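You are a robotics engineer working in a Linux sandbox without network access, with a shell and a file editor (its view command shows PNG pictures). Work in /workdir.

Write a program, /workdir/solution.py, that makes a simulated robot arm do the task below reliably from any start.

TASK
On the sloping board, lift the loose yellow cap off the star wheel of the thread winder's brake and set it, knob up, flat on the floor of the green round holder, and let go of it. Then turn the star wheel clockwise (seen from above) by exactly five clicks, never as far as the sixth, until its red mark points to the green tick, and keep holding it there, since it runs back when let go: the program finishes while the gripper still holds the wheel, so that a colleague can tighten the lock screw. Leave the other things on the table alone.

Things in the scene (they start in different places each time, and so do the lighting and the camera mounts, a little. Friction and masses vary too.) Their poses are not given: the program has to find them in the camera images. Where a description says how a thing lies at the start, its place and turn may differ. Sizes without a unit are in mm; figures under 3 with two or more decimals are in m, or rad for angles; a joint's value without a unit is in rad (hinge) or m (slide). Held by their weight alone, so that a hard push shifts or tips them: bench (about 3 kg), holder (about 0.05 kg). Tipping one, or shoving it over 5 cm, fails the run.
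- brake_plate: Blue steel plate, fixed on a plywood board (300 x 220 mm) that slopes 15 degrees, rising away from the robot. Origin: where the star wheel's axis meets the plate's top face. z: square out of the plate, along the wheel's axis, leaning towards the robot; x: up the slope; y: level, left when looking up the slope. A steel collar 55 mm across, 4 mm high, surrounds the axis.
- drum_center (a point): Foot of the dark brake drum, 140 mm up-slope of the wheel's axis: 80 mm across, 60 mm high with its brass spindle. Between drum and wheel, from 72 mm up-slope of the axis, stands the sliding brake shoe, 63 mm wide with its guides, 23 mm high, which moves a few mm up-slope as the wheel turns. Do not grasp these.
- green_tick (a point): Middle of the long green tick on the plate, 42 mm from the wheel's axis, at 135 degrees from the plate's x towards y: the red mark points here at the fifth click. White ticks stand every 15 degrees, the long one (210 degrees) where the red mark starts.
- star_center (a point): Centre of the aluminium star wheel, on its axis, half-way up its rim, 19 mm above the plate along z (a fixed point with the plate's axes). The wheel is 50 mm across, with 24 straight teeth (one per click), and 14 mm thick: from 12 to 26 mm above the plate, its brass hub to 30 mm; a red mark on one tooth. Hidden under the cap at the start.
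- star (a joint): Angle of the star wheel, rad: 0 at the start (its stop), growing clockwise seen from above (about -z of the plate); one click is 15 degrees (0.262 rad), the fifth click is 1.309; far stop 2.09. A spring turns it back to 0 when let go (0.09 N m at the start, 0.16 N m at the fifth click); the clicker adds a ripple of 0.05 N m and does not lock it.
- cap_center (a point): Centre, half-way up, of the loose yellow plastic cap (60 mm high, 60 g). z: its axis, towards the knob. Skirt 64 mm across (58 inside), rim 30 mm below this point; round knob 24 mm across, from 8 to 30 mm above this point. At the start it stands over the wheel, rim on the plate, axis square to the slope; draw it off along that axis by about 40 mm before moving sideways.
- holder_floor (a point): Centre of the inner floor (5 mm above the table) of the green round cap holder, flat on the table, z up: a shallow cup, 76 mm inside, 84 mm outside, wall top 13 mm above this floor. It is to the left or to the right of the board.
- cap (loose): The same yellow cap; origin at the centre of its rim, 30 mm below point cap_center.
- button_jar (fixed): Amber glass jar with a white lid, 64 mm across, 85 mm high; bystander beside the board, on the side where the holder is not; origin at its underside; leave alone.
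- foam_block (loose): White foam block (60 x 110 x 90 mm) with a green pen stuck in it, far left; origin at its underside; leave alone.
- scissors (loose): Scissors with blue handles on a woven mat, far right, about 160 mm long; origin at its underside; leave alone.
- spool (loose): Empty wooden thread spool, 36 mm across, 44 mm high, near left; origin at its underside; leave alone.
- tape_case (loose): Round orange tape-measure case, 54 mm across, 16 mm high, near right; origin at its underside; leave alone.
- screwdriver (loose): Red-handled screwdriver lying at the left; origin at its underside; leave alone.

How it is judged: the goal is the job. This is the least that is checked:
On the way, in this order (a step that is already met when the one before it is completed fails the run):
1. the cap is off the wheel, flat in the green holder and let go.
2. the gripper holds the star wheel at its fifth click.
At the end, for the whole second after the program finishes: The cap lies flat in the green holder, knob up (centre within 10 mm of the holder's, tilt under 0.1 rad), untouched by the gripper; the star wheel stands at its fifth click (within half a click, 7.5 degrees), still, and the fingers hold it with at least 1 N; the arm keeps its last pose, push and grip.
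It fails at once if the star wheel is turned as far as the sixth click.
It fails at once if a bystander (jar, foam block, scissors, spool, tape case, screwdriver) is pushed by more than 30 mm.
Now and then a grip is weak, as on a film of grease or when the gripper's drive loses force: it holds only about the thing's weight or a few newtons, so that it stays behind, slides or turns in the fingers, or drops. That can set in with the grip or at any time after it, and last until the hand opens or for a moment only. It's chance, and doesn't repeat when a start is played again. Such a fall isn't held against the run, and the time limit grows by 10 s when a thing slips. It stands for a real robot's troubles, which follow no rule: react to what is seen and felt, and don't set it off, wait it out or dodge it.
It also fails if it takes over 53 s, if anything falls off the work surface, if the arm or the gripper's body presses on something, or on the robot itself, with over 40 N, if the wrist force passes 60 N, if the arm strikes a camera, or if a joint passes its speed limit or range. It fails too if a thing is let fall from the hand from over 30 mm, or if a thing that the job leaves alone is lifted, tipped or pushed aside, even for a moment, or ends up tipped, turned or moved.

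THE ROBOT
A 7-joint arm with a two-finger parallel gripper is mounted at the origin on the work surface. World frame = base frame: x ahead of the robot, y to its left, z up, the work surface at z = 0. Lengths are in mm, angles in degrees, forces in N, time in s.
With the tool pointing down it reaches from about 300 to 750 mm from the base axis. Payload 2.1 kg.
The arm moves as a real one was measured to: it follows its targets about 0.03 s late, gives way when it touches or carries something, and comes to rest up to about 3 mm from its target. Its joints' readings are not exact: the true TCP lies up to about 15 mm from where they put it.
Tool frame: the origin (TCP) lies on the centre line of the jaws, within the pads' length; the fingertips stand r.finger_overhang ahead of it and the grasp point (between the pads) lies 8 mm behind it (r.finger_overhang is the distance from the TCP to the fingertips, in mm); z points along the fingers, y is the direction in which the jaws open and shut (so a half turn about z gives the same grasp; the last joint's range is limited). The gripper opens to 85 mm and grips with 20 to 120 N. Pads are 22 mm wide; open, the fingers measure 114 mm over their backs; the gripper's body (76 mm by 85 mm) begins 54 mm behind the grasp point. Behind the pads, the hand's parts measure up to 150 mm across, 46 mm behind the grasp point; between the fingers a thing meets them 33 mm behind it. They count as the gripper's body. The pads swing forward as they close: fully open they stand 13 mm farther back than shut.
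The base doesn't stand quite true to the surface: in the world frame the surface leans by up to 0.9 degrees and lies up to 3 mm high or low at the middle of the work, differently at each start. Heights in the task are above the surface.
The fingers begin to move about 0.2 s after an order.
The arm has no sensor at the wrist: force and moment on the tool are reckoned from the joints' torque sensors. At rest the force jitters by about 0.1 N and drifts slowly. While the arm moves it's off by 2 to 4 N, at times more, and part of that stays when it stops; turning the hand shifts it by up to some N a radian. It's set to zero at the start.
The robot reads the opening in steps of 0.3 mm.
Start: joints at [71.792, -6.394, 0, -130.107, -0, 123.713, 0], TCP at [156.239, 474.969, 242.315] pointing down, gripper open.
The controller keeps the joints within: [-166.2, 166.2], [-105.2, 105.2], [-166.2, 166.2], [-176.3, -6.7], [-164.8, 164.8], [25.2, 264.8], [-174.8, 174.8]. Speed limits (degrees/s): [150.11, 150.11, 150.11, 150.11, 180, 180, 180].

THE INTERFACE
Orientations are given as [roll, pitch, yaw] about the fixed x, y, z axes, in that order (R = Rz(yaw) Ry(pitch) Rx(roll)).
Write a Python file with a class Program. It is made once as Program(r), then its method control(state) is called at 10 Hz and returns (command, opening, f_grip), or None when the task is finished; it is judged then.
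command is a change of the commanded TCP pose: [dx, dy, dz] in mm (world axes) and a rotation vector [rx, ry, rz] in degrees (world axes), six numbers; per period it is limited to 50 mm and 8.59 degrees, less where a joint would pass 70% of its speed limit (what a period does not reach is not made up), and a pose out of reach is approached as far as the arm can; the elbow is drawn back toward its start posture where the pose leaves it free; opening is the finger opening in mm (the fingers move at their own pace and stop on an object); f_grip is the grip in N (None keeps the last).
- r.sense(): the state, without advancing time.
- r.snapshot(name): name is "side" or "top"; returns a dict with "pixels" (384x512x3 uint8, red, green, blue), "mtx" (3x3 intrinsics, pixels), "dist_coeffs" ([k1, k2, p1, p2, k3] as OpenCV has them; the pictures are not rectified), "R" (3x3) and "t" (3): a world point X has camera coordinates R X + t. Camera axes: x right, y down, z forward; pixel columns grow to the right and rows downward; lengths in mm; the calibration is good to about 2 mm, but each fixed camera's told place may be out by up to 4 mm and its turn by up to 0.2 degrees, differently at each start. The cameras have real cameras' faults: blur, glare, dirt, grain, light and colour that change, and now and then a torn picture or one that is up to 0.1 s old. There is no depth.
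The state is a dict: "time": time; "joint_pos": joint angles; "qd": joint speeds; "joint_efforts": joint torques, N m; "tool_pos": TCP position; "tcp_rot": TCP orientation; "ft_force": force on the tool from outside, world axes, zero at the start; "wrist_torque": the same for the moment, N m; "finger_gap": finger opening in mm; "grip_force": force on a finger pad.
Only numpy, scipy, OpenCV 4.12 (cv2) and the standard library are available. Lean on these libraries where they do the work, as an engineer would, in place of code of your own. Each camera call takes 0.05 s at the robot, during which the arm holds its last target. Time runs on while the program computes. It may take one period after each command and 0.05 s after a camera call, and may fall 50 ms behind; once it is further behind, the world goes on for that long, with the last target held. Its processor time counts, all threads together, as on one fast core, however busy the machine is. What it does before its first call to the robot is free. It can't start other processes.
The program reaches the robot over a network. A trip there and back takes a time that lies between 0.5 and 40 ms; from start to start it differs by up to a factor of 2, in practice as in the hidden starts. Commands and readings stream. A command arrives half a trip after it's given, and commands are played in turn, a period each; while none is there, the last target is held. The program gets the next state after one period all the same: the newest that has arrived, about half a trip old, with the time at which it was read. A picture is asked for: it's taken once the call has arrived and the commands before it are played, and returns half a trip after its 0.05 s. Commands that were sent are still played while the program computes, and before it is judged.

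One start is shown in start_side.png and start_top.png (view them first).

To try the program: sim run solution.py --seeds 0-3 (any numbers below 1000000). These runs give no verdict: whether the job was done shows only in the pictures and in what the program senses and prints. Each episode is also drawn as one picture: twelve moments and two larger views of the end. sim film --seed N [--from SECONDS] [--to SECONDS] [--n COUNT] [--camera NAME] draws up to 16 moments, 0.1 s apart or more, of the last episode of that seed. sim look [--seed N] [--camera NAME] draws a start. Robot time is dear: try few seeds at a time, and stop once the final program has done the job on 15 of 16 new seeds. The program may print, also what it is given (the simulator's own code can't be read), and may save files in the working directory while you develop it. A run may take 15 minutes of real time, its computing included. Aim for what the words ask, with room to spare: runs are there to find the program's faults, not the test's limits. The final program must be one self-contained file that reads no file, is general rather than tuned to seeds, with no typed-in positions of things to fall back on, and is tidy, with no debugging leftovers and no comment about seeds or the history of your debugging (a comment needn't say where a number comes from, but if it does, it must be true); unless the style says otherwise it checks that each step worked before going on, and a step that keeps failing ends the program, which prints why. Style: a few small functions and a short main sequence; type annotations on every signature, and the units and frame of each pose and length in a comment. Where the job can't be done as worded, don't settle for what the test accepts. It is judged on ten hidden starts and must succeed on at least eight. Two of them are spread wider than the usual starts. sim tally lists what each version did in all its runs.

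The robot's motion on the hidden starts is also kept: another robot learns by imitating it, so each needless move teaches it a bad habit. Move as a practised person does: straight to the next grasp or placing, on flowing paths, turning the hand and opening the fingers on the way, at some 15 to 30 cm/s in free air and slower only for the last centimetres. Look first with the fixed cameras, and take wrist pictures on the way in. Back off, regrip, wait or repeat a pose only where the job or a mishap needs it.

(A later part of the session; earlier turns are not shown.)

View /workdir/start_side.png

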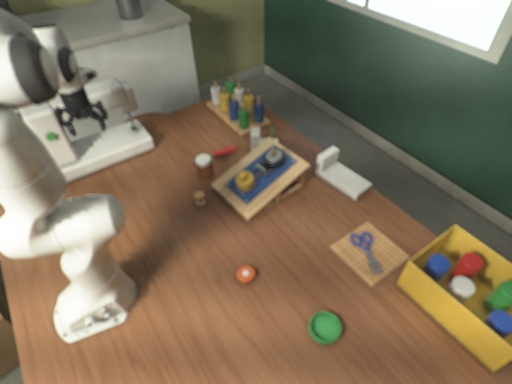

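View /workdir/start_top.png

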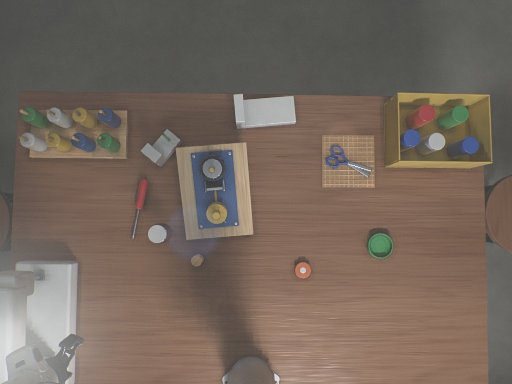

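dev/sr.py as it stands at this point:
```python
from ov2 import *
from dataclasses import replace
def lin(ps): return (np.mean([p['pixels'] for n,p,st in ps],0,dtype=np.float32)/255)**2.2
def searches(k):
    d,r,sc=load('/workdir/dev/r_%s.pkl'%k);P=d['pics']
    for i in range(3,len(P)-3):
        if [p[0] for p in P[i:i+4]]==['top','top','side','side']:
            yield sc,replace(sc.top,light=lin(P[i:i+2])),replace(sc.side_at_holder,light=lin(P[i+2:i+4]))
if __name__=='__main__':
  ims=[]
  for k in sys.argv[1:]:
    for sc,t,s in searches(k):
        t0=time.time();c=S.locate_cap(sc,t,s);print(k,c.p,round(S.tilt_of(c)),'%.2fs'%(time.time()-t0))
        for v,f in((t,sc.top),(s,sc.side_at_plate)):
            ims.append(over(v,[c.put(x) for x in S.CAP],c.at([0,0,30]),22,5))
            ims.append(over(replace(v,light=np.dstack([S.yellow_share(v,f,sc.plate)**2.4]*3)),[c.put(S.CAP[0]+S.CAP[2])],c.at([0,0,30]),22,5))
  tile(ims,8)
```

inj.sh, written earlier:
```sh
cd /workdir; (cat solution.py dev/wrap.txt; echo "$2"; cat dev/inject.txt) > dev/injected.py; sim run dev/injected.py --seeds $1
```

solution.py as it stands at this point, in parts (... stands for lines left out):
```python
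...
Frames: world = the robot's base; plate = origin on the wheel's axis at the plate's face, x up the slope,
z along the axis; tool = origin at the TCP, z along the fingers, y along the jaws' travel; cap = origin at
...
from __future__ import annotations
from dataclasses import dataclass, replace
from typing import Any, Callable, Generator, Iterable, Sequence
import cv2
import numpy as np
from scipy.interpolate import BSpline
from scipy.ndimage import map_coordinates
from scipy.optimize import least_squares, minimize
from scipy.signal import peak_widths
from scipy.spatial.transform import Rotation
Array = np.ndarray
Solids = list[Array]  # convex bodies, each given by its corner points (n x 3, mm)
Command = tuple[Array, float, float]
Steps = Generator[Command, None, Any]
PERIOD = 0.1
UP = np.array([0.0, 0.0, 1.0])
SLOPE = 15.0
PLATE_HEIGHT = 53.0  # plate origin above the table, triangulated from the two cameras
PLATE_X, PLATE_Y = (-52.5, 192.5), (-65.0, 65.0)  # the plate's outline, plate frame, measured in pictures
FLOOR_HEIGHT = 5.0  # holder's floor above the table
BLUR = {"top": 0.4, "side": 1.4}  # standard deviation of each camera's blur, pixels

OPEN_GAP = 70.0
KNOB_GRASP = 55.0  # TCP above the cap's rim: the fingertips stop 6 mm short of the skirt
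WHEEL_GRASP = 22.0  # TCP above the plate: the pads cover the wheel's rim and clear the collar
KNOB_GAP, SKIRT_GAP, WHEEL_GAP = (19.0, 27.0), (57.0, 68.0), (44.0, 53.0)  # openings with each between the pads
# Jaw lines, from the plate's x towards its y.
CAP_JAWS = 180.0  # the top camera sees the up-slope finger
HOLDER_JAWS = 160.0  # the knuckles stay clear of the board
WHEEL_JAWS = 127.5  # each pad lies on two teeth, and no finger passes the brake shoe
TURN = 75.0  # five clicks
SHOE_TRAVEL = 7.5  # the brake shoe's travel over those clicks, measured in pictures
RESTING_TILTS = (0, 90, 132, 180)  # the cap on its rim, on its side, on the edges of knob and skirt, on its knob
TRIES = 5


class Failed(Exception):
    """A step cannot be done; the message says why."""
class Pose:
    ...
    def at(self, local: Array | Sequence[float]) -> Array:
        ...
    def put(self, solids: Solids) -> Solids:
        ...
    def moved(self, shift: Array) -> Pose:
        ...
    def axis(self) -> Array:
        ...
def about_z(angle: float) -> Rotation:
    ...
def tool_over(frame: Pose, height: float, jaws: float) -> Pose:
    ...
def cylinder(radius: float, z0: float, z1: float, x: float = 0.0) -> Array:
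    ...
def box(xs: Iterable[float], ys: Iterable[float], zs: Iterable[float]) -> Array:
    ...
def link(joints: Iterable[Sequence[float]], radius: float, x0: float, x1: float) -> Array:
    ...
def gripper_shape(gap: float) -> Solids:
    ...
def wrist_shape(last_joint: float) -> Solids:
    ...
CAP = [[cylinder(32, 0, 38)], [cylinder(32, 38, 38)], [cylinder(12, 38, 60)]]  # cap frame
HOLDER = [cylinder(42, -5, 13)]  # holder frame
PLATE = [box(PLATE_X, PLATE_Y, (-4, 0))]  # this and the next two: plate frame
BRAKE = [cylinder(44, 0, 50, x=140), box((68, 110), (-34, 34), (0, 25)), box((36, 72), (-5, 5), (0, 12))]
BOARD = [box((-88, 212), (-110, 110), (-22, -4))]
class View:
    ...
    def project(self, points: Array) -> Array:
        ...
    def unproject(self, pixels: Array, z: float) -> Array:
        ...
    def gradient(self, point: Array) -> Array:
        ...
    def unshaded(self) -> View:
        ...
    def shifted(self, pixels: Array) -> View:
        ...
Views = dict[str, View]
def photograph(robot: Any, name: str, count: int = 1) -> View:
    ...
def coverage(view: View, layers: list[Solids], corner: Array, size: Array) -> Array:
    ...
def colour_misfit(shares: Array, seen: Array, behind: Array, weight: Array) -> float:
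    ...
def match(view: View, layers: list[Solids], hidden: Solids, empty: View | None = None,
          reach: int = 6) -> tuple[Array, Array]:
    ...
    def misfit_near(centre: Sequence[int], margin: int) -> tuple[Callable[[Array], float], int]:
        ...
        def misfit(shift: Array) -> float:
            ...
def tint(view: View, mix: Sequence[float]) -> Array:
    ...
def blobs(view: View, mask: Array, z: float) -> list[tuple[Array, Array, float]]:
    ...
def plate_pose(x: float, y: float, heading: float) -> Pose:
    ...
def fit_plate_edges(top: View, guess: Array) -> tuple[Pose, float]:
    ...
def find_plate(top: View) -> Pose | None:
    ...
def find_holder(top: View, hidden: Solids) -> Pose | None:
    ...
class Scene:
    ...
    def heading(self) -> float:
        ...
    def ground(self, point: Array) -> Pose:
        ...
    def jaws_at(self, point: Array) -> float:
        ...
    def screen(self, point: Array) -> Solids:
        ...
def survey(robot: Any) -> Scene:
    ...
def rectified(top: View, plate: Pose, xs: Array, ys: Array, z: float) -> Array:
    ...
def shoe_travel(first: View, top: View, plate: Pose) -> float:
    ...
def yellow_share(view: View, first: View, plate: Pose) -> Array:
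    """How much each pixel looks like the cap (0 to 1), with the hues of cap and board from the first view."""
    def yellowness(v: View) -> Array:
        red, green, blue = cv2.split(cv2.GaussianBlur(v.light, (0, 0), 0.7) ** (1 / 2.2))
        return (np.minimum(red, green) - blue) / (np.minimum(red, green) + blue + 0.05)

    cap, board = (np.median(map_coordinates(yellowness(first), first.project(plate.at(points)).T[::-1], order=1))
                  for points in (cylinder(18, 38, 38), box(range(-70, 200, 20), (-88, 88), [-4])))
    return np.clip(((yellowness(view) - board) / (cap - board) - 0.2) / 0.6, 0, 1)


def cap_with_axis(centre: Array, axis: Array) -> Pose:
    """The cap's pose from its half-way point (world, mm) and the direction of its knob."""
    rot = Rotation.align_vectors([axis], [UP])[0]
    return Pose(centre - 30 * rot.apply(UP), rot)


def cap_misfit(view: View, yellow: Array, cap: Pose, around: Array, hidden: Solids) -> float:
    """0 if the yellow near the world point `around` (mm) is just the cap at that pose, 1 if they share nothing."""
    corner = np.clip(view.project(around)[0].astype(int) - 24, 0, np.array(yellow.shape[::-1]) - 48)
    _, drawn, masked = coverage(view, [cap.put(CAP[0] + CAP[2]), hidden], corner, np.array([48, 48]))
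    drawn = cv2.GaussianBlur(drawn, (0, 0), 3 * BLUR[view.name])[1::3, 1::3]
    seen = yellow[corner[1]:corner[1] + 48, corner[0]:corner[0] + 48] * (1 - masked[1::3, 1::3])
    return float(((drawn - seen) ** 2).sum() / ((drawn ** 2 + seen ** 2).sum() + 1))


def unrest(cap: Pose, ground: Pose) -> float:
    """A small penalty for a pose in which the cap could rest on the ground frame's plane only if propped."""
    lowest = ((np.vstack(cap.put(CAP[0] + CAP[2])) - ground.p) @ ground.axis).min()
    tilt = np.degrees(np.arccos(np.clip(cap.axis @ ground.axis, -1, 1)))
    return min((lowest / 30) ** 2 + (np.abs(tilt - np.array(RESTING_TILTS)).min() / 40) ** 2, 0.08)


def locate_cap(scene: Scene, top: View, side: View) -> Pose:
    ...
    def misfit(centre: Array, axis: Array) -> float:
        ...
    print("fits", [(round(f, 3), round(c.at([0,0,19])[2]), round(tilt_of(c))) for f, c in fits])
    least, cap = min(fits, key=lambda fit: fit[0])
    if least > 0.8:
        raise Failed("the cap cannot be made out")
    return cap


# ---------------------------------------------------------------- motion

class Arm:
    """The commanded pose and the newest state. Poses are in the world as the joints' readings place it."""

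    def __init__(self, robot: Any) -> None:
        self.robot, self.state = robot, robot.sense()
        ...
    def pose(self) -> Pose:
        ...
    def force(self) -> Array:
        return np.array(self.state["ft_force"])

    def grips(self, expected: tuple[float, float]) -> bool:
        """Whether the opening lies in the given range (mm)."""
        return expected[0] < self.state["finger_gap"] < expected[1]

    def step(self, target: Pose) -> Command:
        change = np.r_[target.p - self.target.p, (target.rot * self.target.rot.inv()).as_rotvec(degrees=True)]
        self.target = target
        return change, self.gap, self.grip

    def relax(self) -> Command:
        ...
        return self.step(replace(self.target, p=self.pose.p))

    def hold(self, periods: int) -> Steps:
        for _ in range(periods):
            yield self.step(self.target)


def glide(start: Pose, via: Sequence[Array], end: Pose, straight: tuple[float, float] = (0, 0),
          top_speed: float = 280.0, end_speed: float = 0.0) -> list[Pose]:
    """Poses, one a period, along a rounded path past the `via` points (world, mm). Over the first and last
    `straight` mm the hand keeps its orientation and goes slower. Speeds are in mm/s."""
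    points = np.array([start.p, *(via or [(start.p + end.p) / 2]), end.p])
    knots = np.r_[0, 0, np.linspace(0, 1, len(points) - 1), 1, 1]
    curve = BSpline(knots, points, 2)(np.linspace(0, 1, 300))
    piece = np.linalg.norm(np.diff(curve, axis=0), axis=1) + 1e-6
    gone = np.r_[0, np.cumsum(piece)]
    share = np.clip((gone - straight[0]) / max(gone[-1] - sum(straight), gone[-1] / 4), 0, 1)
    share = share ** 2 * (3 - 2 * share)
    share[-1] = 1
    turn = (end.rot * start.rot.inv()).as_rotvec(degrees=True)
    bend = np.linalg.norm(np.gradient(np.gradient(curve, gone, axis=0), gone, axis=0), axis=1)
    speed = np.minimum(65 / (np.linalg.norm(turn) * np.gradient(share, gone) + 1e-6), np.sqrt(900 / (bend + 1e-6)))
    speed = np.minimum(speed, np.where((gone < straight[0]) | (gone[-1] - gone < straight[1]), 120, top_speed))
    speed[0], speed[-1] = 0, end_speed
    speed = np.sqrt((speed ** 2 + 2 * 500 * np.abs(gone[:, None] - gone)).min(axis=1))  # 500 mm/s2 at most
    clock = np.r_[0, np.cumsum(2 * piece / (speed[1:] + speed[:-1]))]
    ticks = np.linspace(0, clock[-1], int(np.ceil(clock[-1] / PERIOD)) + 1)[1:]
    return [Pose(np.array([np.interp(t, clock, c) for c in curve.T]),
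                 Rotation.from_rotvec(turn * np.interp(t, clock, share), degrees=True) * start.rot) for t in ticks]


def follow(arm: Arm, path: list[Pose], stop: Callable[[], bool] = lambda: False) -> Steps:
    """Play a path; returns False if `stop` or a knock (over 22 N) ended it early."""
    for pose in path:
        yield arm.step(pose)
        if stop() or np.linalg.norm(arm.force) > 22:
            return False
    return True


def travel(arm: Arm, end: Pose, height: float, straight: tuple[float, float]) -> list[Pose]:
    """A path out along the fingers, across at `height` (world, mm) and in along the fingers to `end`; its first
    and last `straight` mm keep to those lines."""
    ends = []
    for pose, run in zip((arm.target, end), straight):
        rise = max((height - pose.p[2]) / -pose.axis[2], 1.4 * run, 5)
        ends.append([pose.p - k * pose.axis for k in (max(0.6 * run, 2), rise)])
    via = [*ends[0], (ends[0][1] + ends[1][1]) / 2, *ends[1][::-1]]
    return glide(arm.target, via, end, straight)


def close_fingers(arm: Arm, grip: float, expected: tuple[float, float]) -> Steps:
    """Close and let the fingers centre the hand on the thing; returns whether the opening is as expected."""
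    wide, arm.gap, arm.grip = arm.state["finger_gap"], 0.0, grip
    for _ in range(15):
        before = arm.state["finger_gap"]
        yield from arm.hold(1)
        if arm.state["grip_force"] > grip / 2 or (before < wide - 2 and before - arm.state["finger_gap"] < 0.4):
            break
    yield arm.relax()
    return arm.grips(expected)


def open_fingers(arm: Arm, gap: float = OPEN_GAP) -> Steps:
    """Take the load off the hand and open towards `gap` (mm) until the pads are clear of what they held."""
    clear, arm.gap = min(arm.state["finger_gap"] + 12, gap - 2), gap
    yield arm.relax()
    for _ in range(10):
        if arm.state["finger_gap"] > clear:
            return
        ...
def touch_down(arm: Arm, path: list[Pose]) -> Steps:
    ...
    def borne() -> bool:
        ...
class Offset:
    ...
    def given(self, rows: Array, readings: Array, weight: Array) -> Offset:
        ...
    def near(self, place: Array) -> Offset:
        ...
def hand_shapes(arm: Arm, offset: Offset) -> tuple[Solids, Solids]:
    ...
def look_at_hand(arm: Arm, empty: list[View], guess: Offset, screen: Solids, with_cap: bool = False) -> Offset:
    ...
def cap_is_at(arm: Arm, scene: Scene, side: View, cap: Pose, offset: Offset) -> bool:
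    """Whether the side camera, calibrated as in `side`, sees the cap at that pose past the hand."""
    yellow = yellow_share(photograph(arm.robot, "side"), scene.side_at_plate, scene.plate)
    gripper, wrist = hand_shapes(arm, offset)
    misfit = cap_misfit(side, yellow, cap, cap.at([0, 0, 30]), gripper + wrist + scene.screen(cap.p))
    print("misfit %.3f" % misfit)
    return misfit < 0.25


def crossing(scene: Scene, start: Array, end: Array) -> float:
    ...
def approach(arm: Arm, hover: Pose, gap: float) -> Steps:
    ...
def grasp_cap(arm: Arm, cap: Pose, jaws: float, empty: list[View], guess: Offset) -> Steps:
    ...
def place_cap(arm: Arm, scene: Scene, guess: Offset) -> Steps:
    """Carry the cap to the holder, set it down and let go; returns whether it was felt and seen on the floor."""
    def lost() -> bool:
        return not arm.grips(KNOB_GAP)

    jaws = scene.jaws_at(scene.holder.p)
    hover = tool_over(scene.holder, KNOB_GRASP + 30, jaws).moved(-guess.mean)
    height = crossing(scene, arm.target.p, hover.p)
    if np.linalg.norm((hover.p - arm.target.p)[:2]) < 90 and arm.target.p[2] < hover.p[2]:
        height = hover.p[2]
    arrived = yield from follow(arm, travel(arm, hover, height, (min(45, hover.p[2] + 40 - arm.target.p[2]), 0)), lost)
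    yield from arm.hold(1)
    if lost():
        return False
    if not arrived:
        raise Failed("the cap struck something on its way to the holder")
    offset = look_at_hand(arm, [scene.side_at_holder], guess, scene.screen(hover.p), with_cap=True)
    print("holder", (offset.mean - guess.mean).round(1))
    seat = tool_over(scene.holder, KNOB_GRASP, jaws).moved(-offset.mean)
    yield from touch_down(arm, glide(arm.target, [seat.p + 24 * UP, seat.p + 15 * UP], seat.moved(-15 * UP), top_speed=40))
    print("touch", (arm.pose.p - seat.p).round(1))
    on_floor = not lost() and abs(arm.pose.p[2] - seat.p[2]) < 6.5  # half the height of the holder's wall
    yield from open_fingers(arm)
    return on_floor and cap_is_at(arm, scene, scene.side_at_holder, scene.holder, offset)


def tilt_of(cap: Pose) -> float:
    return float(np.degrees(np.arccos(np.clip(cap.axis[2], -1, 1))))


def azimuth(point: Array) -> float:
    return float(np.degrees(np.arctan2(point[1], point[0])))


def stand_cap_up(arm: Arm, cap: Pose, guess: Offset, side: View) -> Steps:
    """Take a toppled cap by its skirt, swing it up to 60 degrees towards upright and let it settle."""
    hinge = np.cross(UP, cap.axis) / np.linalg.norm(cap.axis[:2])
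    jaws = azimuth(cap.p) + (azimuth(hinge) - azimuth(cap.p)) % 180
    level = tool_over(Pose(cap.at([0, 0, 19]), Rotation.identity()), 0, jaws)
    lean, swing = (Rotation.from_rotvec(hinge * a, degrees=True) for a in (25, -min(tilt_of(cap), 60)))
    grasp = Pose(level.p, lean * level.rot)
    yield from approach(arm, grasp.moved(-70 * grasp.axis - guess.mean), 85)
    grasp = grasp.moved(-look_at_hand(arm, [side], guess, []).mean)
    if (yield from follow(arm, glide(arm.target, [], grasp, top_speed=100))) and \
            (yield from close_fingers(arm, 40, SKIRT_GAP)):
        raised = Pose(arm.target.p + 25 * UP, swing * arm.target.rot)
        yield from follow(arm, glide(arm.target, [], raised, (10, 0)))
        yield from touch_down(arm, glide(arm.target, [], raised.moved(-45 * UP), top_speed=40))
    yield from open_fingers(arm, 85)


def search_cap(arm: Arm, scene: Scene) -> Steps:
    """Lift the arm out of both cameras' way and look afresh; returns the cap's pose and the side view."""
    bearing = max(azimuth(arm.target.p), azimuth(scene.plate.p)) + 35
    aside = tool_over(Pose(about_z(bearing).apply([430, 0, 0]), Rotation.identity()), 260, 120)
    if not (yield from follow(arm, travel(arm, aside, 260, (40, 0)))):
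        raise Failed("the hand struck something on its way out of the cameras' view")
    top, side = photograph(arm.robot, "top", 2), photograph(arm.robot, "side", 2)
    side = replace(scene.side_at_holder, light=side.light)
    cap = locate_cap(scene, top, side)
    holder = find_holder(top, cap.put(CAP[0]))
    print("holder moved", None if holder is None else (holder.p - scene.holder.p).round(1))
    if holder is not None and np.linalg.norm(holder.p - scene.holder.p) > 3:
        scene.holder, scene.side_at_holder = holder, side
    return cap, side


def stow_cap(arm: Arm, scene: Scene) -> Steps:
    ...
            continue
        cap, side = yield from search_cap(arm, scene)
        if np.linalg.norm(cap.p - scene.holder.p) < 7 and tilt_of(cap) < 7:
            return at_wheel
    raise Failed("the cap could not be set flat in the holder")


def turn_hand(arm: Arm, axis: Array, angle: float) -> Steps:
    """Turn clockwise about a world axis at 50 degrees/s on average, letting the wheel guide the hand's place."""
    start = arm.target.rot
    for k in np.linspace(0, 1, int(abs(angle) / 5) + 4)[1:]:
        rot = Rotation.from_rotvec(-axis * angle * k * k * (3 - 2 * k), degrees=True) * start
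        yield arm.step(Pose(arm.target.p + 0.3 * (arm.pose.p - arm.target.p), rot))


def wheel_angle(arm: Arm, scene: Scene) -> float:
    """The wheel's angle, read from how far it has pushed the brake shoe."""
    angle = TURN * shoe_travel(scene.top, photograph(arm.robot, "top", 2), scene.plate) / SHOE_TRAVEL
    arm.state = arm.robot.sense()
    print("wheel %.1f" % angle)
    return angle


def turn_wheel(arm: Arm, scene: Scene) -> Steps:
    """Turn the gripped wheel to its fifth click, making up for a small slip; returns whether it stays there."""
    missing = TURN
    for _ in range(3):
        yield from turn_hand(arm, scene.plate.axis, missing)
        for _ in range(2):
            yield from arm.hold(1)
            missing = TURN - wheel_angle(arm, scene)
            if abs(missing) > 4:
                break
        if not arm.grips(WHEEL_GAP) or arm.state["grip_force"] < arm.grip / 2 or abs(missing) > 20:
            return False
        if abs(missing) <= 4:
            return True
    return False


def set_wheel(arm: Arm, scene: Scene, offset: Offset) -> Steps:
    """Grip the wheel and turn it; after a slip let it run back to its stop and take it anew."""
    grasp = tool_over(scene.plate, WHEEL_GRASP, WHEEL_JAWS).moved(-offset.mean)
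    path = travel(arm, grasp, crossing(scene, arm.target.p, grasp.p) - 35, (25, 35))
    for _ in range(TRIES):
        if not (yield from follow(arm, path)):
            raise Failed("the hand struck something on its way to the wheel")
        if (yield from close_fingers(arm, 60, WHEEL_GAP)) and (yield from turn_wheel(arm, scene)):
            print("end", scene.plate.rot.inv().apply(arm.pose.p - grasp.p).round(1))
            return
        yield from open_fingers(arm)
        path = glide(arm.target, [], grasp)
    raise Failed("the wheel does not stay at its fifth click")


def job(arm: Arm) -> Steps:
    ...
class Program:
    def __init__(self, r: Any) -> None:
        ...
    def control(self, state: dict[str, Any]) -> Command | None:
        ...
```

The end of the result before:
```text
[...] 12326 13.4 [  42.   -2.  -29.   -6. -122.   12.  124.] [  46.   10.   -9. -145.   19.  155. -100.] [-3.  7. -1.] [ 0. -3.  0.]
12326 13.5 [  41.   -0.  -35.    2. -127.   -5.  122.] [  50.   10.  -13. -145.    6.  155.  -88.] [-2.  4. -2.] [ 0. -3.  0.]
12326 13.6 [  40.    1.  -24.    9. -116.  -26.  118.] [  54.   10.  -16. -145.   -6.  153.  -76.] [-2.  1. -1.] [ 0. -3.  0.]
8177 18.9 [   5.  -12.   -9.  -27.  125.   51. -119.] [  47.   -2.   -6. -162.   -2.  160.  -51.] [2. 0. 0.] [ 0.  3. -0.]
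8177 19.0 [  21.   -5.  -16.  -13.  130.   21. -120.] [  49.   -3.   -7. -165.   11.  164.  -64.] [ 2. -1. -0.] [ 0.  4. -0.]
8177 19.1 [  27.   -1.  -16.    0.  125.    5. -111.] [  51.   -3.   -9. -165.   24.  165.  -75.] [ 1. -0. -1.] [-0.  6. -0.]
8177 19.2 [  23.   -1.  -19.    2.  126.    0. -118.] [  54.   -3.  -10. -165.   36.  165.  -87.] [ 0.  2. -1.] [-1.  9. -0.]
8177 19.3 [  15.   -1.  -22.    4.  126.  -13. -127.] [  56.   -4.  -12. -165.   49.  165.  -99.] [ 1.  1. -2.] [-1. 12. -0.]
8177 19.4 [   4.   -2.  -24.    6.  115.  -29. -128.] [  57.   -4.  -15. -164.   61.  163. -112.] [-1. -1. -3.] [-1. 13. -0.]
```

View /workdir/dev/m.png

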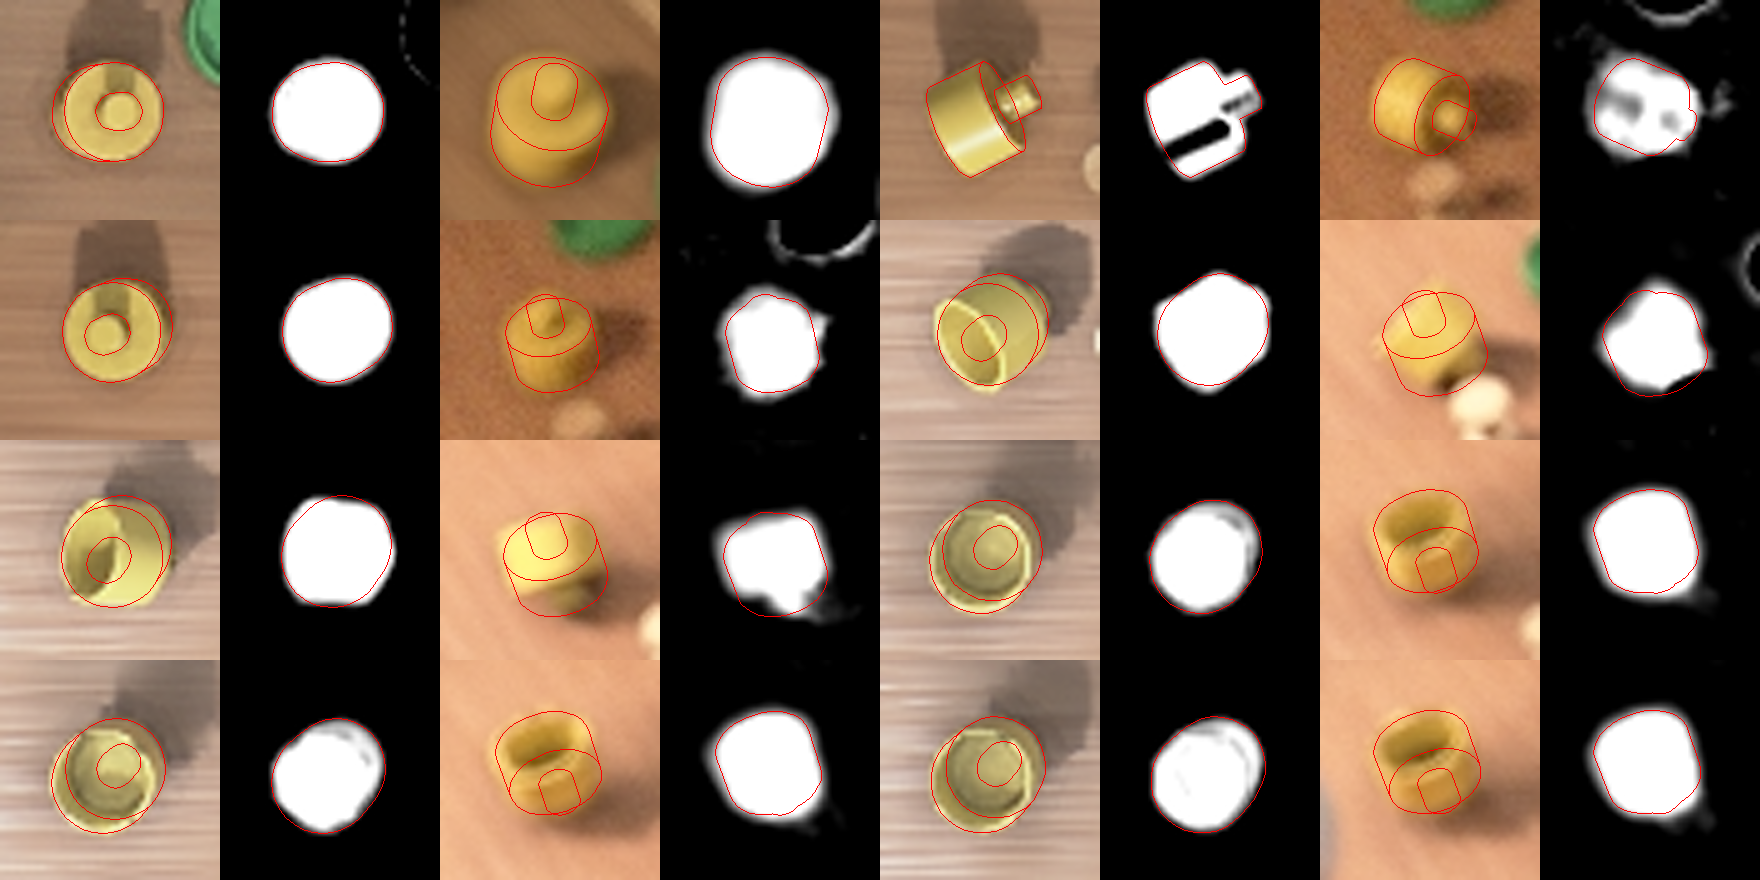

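```bash
cd /workdir; python3 - <<'E'
s=open('solution.py').read()
def rep(a,b):
    global s
    assert a in s,a
    s=s.replace(a,b)
def between(a,b,new):
    global s
    i=s.index(a);j=s.index(b,i);s=s[:i]+new+s[j:]
between("def cap_with_axis","def cap_misfit",'''def cap_with_axis(middle: Array, axis: Array) -> Pose:
    """The cap's pose from the middle of its skirt (world, mm) and the direction of its knob."""
    rot = Rotation.align_vectors([axis], [UP])[0]
    return Pose(middle - rot.apply(SKIRT_MIDDLE), rot)


''')
between("def unrest","# ---------------------------------------------------------------- motion",'''def clearance(cap: Pose, ground: Pose) -> float:
    """Height (mm) of the cap's lowest point above the ground frame's plane."""
    return float(((np.vstack(cap.put(CAP[0] + CAP[2])) - ground.p) @ ground.axis).min())


def resting_caps(scene: Scene, top: View, pixel: Array, tilt: float) -> list[Pose]:
    """The ways in which a cap seen at that pixel of the top view can rest with the given tilt."""
    seen = top.unproject(pixel, 80)[0]
    ground, caps = scene.ground(seen), []
    for heading in range(0, 360, 20 if tilt % 180 else 360):
        axis = (ground.rot * Rotation.from_euler("yz", [tilt, heading], degrees=True)).apply(UP)
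        height = seen[2] - clearance(cap_with_axis(seen, axis), ground)
        caps.append(cap_with_axis(top.unproject(pixel, height)[0], axis))
    return caps


def locate_cap(scene: Scene, top: View, side: View) -> Pose:
    """The pose of a cap that may lie anywhere and any way up, from its outline in both views."""
    yellow = yellow_share(top, scene.top, scene.plate), yellow_share(side, scene.side_at_plate, scene.plate)

    def misfit(cap: Pose) -> float:
        middle = cap.at(SKIRT_MIDDLE)
        ground = scene.ground(middle)
        tilt = np.degrees(np.arccos(np.clip(cap.axis @ ground.axis, -1, 1)))
        propped = (clearance(cap, ground) / 40) ** 2 + (np.abs(tilt - np.array(RESTING_TILTS)).min() / 60) ** 2
        return (cap_misfit(top, yellow[0], cap, []) + cap_misfit(side, yellow[1], cap, scene.screen(middle)) / 2
                + min(propped, 0.04))

    def refined(cap: Pose) -> Pose:
        def varied(x: Array) -> Pose:
            return cap_with_axis(cap.at(SKIRT_MIDDLE) + x[:3], cap.rot.apply([x[3], x[4], 40]))
        return varied(minimize(lambda x: misfit(varied(x)), np.zeros(5), method="Nelder-Mead",
                               options={"initial_simplex": 4 * np.eye(6, 5), "maxfev": 120}).x)

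    pixels = [top.project(centre) for centre, sides, _ in blobs(top, yellow[0] > 0.5, 50)
              if 45 < sides[1] and sides[0] < 110 and np.hypot(*centre[:2]) < 820]
    if not pixels:
        raise Failed("the cap is nowhere to be seen within reach")
    fits = [refined(min((cap for pixel in pixels for cap in resting_caps(scene, top, pixel, tilt)), key=misfit))
            for tilt in RESTING_TILTS]
    print("fits", [(round(misfit(c), 3), round(c.at([0,0,19])[2]), round(tilt_of(c))) for c in fits])
    cap = min(fits, key=misfit)
    if misfit(cap) > 0.6:
        raise Failed("the cap cannot be made out")
    return cap


''')
rep('''def cap_misfit(view: View, yellow: Array, cap: Pose, around: Array, hidden: Solids) -> float:
    """0 if the yellow near the world point `around` (mm) is just the cap at that pose, 1 if they share nothing."""
    corner = np.clip(view.project(around)[0]''','''def cap_misfit(view: View, yellow: Array, cap: Pose, hidden: Solids) -> float:
    """0 if the yellow round about is just the cap at that pose, 1 if they share nothing."""
    corner = np.clip(view.project(cap.at(SKIRT_MIDDLE))[0]''')
rep("cap, cap.at([0, 0, 30]), gripper","cap, gripper")
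rep("Pose(cap.at([0, 0, 19]), Rot","Pose(cap.at(SKIRT_MIDDLE), Rot")
rep("OPEN_GAP = 70.0\n","SKIRT_MIDDLE = np.array([0.0, 0.0, 19.0])  # cap frame\nOPEN_GAP = 70.0\n")
open('solution.py','w').write(s)
E
cd dev; python3 sr.py 12301 12326 8177
```

View /workdir/dev/m.png

```text
fits [(np.float64(0.014), 19, 1), (np.float64(0.104), 30, 94), (np.float64(0.072), 34, 132), (np.float64(0.092), 37, 180)]
12301 [ 521.3 -295.2    0.1] 1 0.57s
fits [(np.float64(0.175), 23, 4), (np.float64(0.174), 34, 94), (np.float64(0.157), 35, 132), (np.float64(0.172), 39, 180)]
12326 [354.3 257.9  48.1] 132 0.63s
fits [(np.float64(0.024), 19, 0), (np.float64(0.091), 30, 87), (np.float64(0.076), 34, 132), (np.float64(0.069), 38, 179)]
12326 [362.  288.8   0.3] 0 0.66s
fits [(np.float64(0.041), 22, 4), (np.float64(0.065), 32, 86), (np.float64(0.043), 34, 132), (np.float64(0.057), 39, 178)]
8177 [300.3 200.1   3.4] 4 0.62s
fits [(np.float64(0.049), 21, 3), (np.float64(0.067), 31, 93), (np.float64(0.028), 35, 131), (np.float64(0.07), 39, 178)]
8177 [270.2 250.4  48. ] 131 0.59s
fits [(np.float64(0.063), 24, 5), (np.float64(0.069), 32, 89), (np.float64(0.078), 36, 132), (np.float64(0.045), 40, 177)]
8177 [265.5 244.3  59.1] 177 0.57s
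fits [(np.float64(0.061), 24, 5), (np.float64(0.069), 33, 89), (np.float64(0.07), 36, 132), (np.float64(0.04), 41, 177)]
8177 [241.7 261.2  59.6] 177 0.58s
fits [(np.float64(0.055), 24, 4), (np.float64(0.07), 33, 88), (np.float64(0.061), 36, 133), (np.float64(0.035), 40, 177)]
8177 [217.6 277.9  59.3] 177 0.64s
```

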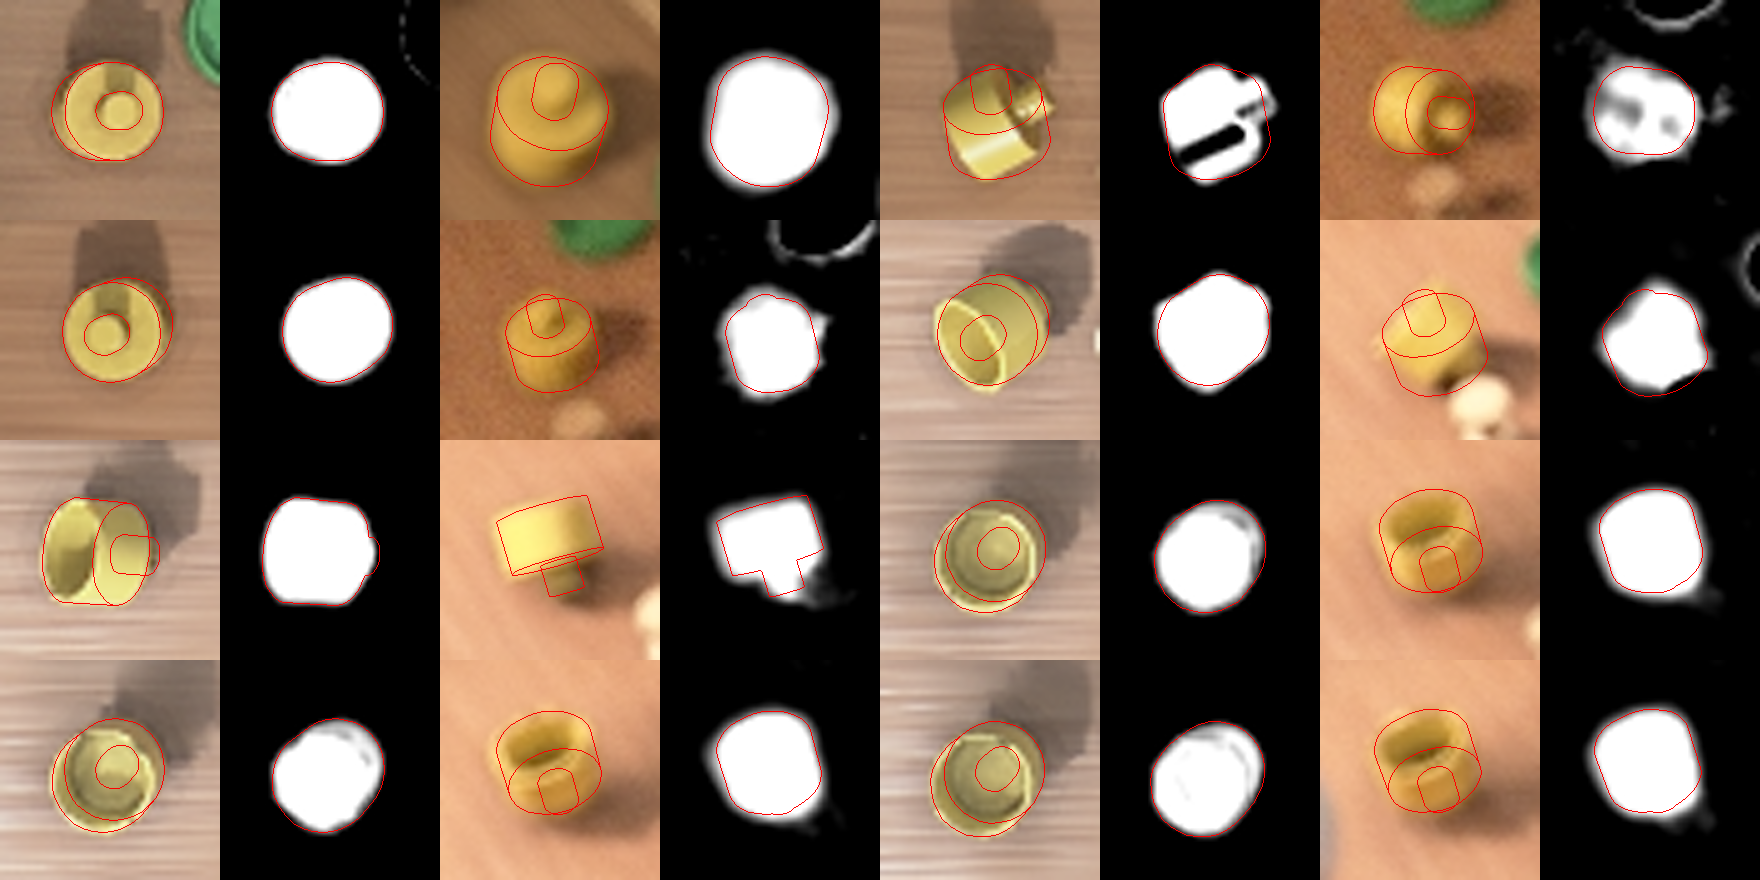

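```bash
cd /workdir; python3 - <<'E'
s=open('solution.py').read()
def rep(a,b):
    global s
    assert a in s,a
    s=s.replace(a,b)
def between(a,b,new):
    global s
    i=s.index(a);j=s.index(b,i);s=s[:i]+new+s[j:]
rep('''    return np.clip(((yellowness(view) - board) / (cap - board) - 0.2) / 0.6, 0, 1)''','''    share = np.clip(((yellowness(view) - board) / (cap - board) - 0.3) / 0.55, 0, 1).astype(np.float32)
    return cv2.morphologyEx(share, cv2.MORPH_CLOSE, cv2.getStructuringElement(cv2.MORPH_ELLIPSE, (5, 5)))  # glints''')
rep('''        caps.append(cap_with_axis(top.unproject(pixel, height)[0], axis))''','''        knob_pull = 5 * axis if tilt == 90 else 0  # a knob that sticks out shifts the outline's centroid
        caps.append(cap_with_axis(top.unproject(pixel, height)[0] - knob_pull, axis))''')
rep("a cap seen at that pixel of the top view can rest","a cap whose outline is centred on that pixel of the top view can rest")
between("    pixels = [top.project(centre) for centre","    if not pixels",'''    _, _, stats, centroids = cv2.connectedComponentsWithStats((yellow[0] > 0.5).astype(np.uint8))
    pixels = [pixel for pixel, area in zip(centroids, stats[:, cv2.CC_STAT_AREA])
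              if 170 < area < 900 and np.hypot(*top.unproject(pixel, 50)[0, :2]) < 820]
''')
open('solution.py','w').write(s)
E
cd dev; python3 sr.py 12301 12326 8177
```

View /workdir/dev/m.png

```text
fits [(np.float64(0.01), 19, 0), (np.float64(0.083), 29, 90), (np.float64(0.08), 33, 132), (np.float64(0.095), 36, 180)]
12301 [ 521.8 -295.6   -0.3] 0 0.54s
fits [(np.float64(0.129), 23, 4), (np.float64(0.08), 31, 90), (np.float64(0.126), 36, 131), (np.float64(0.128), 39, 179)]
12326 [357.4 284.1  31.5] 90 0.64s
fits [(np.float64(0.016), 19, 1), (np.float64(0.072), 31, 93), (np.float64(0.084), 34, 132), (np.float64(0.069), 38, 179)]
12326 [361.8 289.1   0.5] 1 0.67s
fits [(np.float64(0.042), 22, 3), (np.float64(0.068), 32, 87), (np.float64(0.024), 35, 133), (np.float64(0.06), 39, 178)]
8177 [293.  212.7  48.2] 133 0.67s
fits [(np.float64(0.051), 22, 4), (np.float64(0.068), 31, 92), (np.float64(0.028), 35, 131), (np.float64(0.075), 39, 177)]
8177 [270.1 250.1  47.4] 131 0.65s
fits [(np.float64(0.075), 25, 7), (np.float64(0.077), 34, 92), (np.float64(0.097), 36, 131), (np.float64(0.062), 40, 176)]
8177 [265.9 243.4  59.2] 176 0.71s
fits [(np.float64(0.07), 25, 6), (np.float64(0.075), 34, 93), (np.float64(0.091), 36, 134), (np.float64(0.054), 40, 176)]
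8177 [241.7 261.1  59.3] 176 0.67s
fits [(np.float64(0.066), 24, 6), (np.float64(0.081), 32, 91), (np.float64(0.081), 37, 131), (np.float64(0.05), 40, 176)]
8177 [217.6 277.4  58.9] 176 0.61s
```

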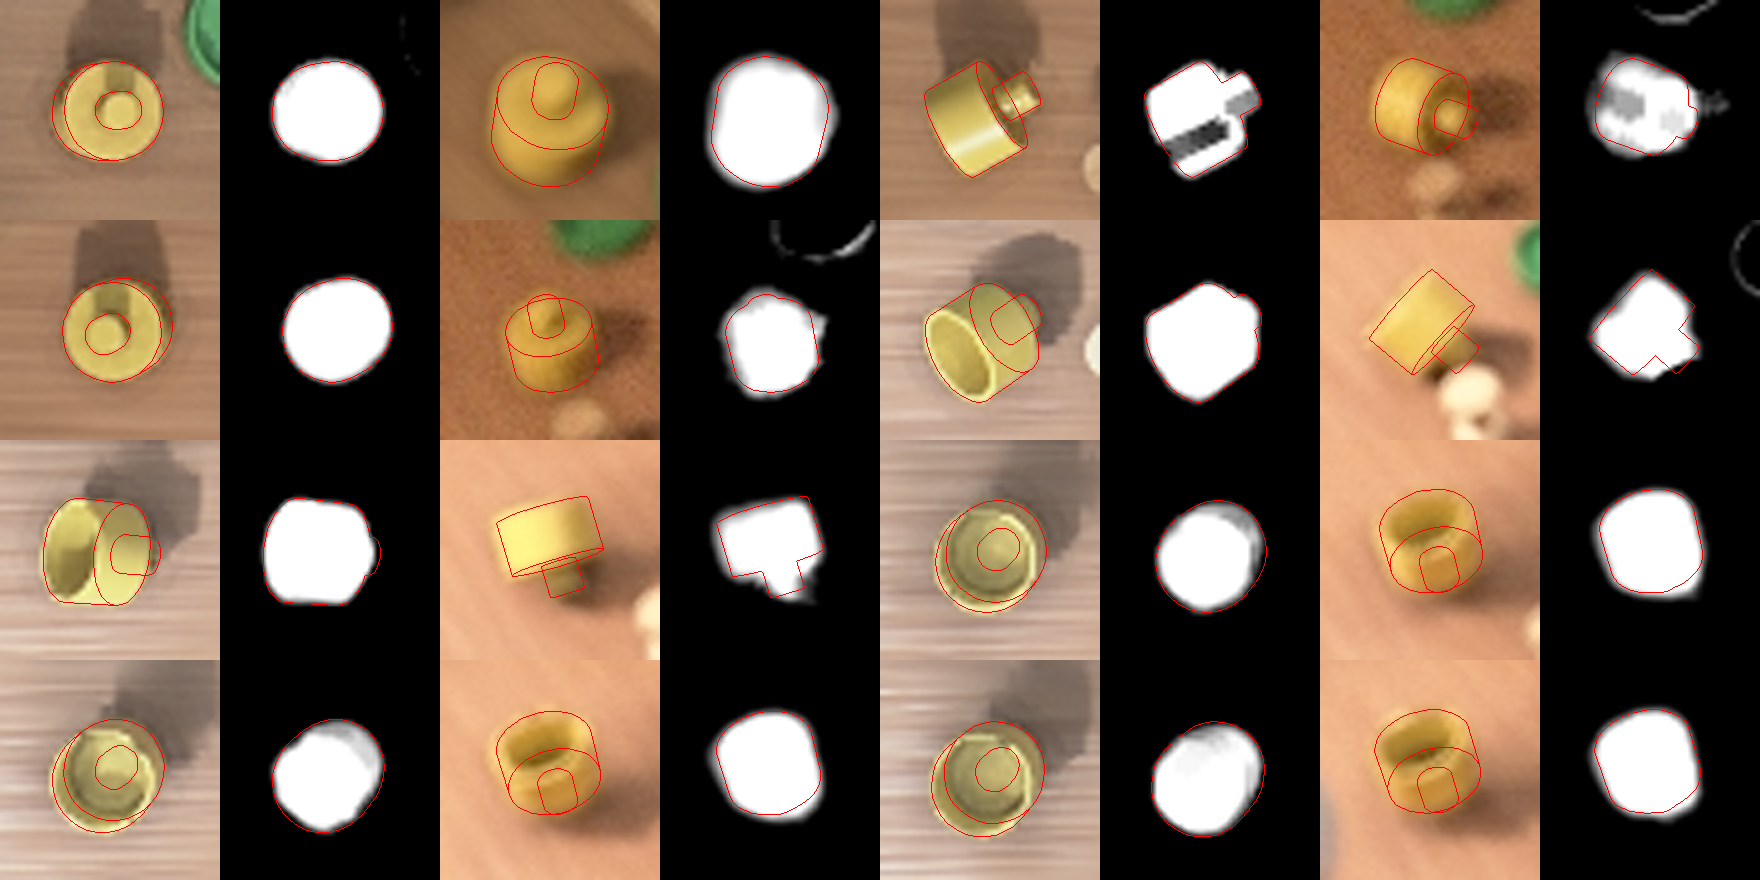

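```bash
cd /workdir; python3 - <<'E'
s=open('solution.py').read()
def rep(a,b):
    global s
    assert a in s,a
    s=s.replace(a,b)
def between(a,b,new):
    global s
    i=s.index(a);j=s.index(b,i);s=s[:i]+new+s[j:]
between("def glide(","def close_fingers",'''def glide(start: Pose, via: Sequence[Array], end: Pose, straight: tuple[float, float] = (0, 0),
          top_speed: float = 280.0, top_spin: float = 60.0) -> list[Pose]:
    """Poses, one a period, along a rounded path past the `via` points (world, mm), within `top_speed` (mm/s) and
    `top_spin` (degrees/s). Over the first and last `straight` mm the hand goes slower and does not turn."""
    points = np.array([start.p, *(via or [(start.p + end.p) / 2]), end.p])
    knots = np.r_[0, 0, np.linspace(0, 1, len(points) - 1), 1, 1]
    curve = BSpline(knots, points, 2)(np.linspace(0, 1, 300))
    piece = np.linalg.norm(np.diff(curve, axis=0), axis=1) + 1e-6
    gone = np.r_[0, np.cumsum(piece)]
    lead, tail = np.minimum(straight, gone[-1] / 3)
    share = ease(np.clip((gone - lead) / (gone[-1] - lead - tail), 0, 1))
    turn = (end.rot * start.rot.inv()).as_rotvec(degrees=True)
    angle = np.linalg.norm(turn)
    spin = np.minimum(top_spin, 10 + np.sqrt(2 * 300 * angle * np.minimum(share, 1 - share)))  # 300 degrees/s2
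    bend = np.linalg.norm(np.gradient(np.gradient(curve, gone, axis=0), gone, axis=0), axis=1)
    speed = np.minimum(spin / (angle * np.gradient(share, gone) + 1e-6), np.sqrt(900 / (bend + 1e-6)))  # 900 mm/s2
    speed = np.minimum(speed, np.where((gone < lead) | (gone[-1] - gone < tail), 120, top_speed))
    speed[[0, -1]] = 0
    speed = np.sqrt((speed ** 2 + 2 * 500 * np.abs(gone[:, None] - gone)).min(axis=1))  # 500 mm/s2
    clock = np.r_[0, np.cumsum(2 * piece / (speed[1:] + speed[:-1]))]
    ticks = np.linspace(0, clock[-1], int(np.ceil(clock[-1] / PERIOD)) + 1)[1:]
    return [Pose(np.array([np.interp(t, clock, c) for c in curve.T]),
                 Rotation.from_rotvec(turn * np.interp(t, clock, share), degrees=True) * start.rot) for t in ticks]


def ease(share: Array) -> Array:
    return share ** 2 * (3 - 2 * share)


def travel(start: Pose, end: Pose, height: float, straight: tuple[float, float]) -> list[Pose]:
    """A path out along the fingers, across at `height` (world, mm) and in along the fingers; its first and last
    `straight` mm keep to those lines."""
    ends = []
    for pose, run in zip((start, end), straight):
        rise = max((height - pose.p[2]) / -pose.axis[2], 1.4 * run, 5)
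        ends.append([pose.p - k * pose.axis for k in (max(0.6 * run, 2), rise)])
    return glide(start, [*ends[0], (ends[0][1] + ends[1][1]) / 2, *ends[1][::-1]], end, straight)


def follow(arm: Arm, path: list[Pose], stop: Callable[[], bool] = lambda: False) -> Steps:
    """Play a path; returns whether its end was reached before `stop` or a knock (over 22 N) ended it. What the
    controller cut off at a joint's speed limit is made up at the end."""
    end = path[-1]
    for _ in range(3):
        for pose in path:
            yield arm.step(pose)
            if stop() or np.linalg.norm(arm.force) > 22:
                return False
        if not arm.is_near(end):
            yield from arm.hold(2)
        if arm.is_near(end):
            return True
        arm.target = arm.pose
        path = glide(arm.target, [], end, top_speed=100, top_spin=30)
    return False


''')
rep('''    def step(self''','''    def is_near(self, pose: Pose) -> bool:
        turn = (self.pose.rot * pose.rot.inv()).magnitude()
        return np.linalg.norm(self.pose.p - pose.p) < 6 and np.degrees(turn) < 2

    def step(self''')
rep("travel(arm, ","travel(arm.target, ")
between("def stand_cap_up","def search_cap",'''def stand_cap_up(arm: Arm, cap: Pose, guess: Offset, side: View) -> Steps:
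    """Take a toppled cap by its skirt, swing it towards upright as far as the hand can lean, and let it settle."""
    hinge = about_z(azimuth(cap.axis)).apply([0, 1, 0])
    jaws = azimuth(cap.p) + (azimuth(hinge) - azimuth(cap.p)) % 180
    level = tool_over(Pose(cap.at(SKIRT_MIDDLE), Rotation.identity()), 0, jaws)
    lean, swing = (25, 60) if tilt_of(cap) < 110 else (35, 75)
    grasp = Pose(level.p, Rotation.from_rotvec(hinge * lean, degrees=True) * level.rot)
    yield from approach(arm, grasp.moved(-70 * grasp.axis - guess.mean), 85)
    grasp = grasp.moved(-look_at_hand(arm, [side], guess, []).mean)
    reached = yield from follow(arm, glide(arm.target, [], grasp, top_speed=100))
    if reached and (yield from close_fingers(arm, 40, SKIRT_GAP)):
        rot = Rotation.from_rotvec(-hinge * min(swing, tilt_of(cap)), degrees=True) * arm.target.rot
        raised = Pose(arm.target.p + 20 * UP, rot)
        yield from follow(arm, glide(arm.target, [], raised, (6, 0), top_spin=40))
        yield from touch_down(arm, glide(arm.target, [], arm.target.moved(-45 * UP), top_speed=40))
    yield from open_fingers(arm, 85)


''')
between("def turn_hand","def wheel_angle",'''def turn_hand(arm: Arm, axis: Array, angle: float) -> Steps:
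    """Turn clockwise about a world axis, letting the wheel guide the hand's place; stops if the grip fails."""
    start = arm.target.rot
    for share in ease(np.linspace(0, 1, int(abs(angle) / 5) + 4)[1:]):
        rot = Rotation.from_rotvec(-axis * angle * share, degrees=True) * start
        yield arm.step(Pose(arm.target.p + 0.3 * (arm.pose.p - arm.target.p), rot))
        if not holds_wheel(arm):
            return False
    return True


def holds_wheel(arm: Arm) -> bool:
    return arm.grips(WHEEL_GAP) and arm.state["grip_force"] > arm.grip / 2


''')
between("def turn_wheel","def set_wheel",'''def turn_wheel(arm: Arm, scene: Scene) -> Steps:
    """Turn the gripped wheel to its fifth click, making up for a small slip; returns whether it stands there."""
    missing = TURN
    for _ in range(3):
        if not (yield from turn_hand(arm, scene.plate.axis, missing)):
            return False
        angles = []
        for _ in range(2):
            yield from arm.hold(1)
            angles.append(wheel_angle(arm, scene))
        missing = TURN - angles[-1]
        if not holds_wheel(arm) or abs(missing) > 20 or abs(angles[1] - angles[0]) > 2.5:
            return False
        if abs(missing) < 4:
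            return True
    return False


''')
rep("SHOE_TRAVEL = 7.5 ","SHOE_TRAVEL = 7.55 ")
open('solution.py','w').write(s)
E
bash dev/inj.sh 5,6,7 "DEFAULT=None;PLAN={8339:('wheel',10,2),7010:('wheel',5,1),8177:('cap',7,4)}"
```

```text
seed 5: ran (43.04 s, 3.11 s of it while the program computed)
  peaks (forces smoothed over 0.04 s; joint_speed as a share of its limit): {'wrist_N': 32.24, 'joint_speed': 0.62}
  printed:
    offset [-5.8 -2.1 -2.9] [1.  1.1 1.9]
    felt [2.2 0.7 1.6]
    INJECT cap 5.125 [435. -14. 154.]
    misfit 0.997
    fits [(np.float64(0.043), 22, 3), (np.float64(0.068), 32, 87), (np.float64(0.024), 35, 133), (np.float64(0.06), 38, 179)]
    holder moved [0.2 0.1 0. ]
    fits [(np.float64(0.06), 22, 6), (np.float64(0.107), 32, 95), (np.float64(0.043), 34, 132), (np.float64(0.087), 38, 176)]
    holder moved [ 0.2 -0.2  0. ]
    fits [(np.float64(0.061), 23, 6), (np.float64(0.103), 33, 96), (np.float64(0.045), 34, 132), (np.float64(0.086), 39, 176)]
    holder moved [ 0.1 -0.3  0. ]
    fits [(np.float64(0.065), 23, 5), (np.float64(0.107), 33, 96), (np.float64(0.048), 34, 132), (np.float64(0.091), 39, 176)]
    holder moved [-0.  -0.3  0. ]
    fits [(np.float64(0.062), 23, 6), (np.float64(0.104), 33, 97), (np.float64(0.05), 34, 132), (np.float64(0.089), 39, 176)]
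    holder moved [-0.  -0.3  0. ]
    Stopped: the cap could not be set flat in the holder
    key 8177 t=41.0
seed 6: ran (18.48 s, 0.22 s of it while the program computed)
  peaks (forces smoothed over 0.04 s; joint_speed as a share of its limit): {'wrist_N': 9.98, 'joint_speed': 0.53}
  printed:
    offset [-4.1 -2.2 -7.8] [1.  1.2 2.1]
    felt [3.5 0.5 2.1]
    holder [-0.2 -0.  -0.2]
    touch [0.5 0.  3.3]
    misfit 0.057
    INJECT wheel 12.75 [469.  69.  84.]
    wheel 76.5
    wheel 75.9
    end [2.2 0.5 1. ]
    key 8339 t=17.1
seed 7: ran (16.07 s, 0.18 s of it while the program computed)
  peaks (forces smoothed over 0.04 s; joint_speed as a share of its limit): {'wrist_N': 10.78, 'joint_speed': 0.42}
  printed:
    offset [-5.  -4.4 -4.9] [1.3 1.4 2.2]
    felt [1.5 0.5 0.1]
    holder [-0.4 -1.5 -3.1]
    touch [ 0.1 -0.   0.7]
    misfit 0.047
    INJECT wheel 10.8167 [533. 119.  80.]
    wheel 76.0
    wheel 75.9
    end [ 1.5 -0.   0.4]
    key 7010 t=14.6
seed 5 drawn, picture: /workdir/pics/film_35_5.png
seed 6 drawn, picture: /workdir/pics/film_35_6.png
seed 7 drawn, picture: /workdir/pics/film_35_7.png
3 run
```

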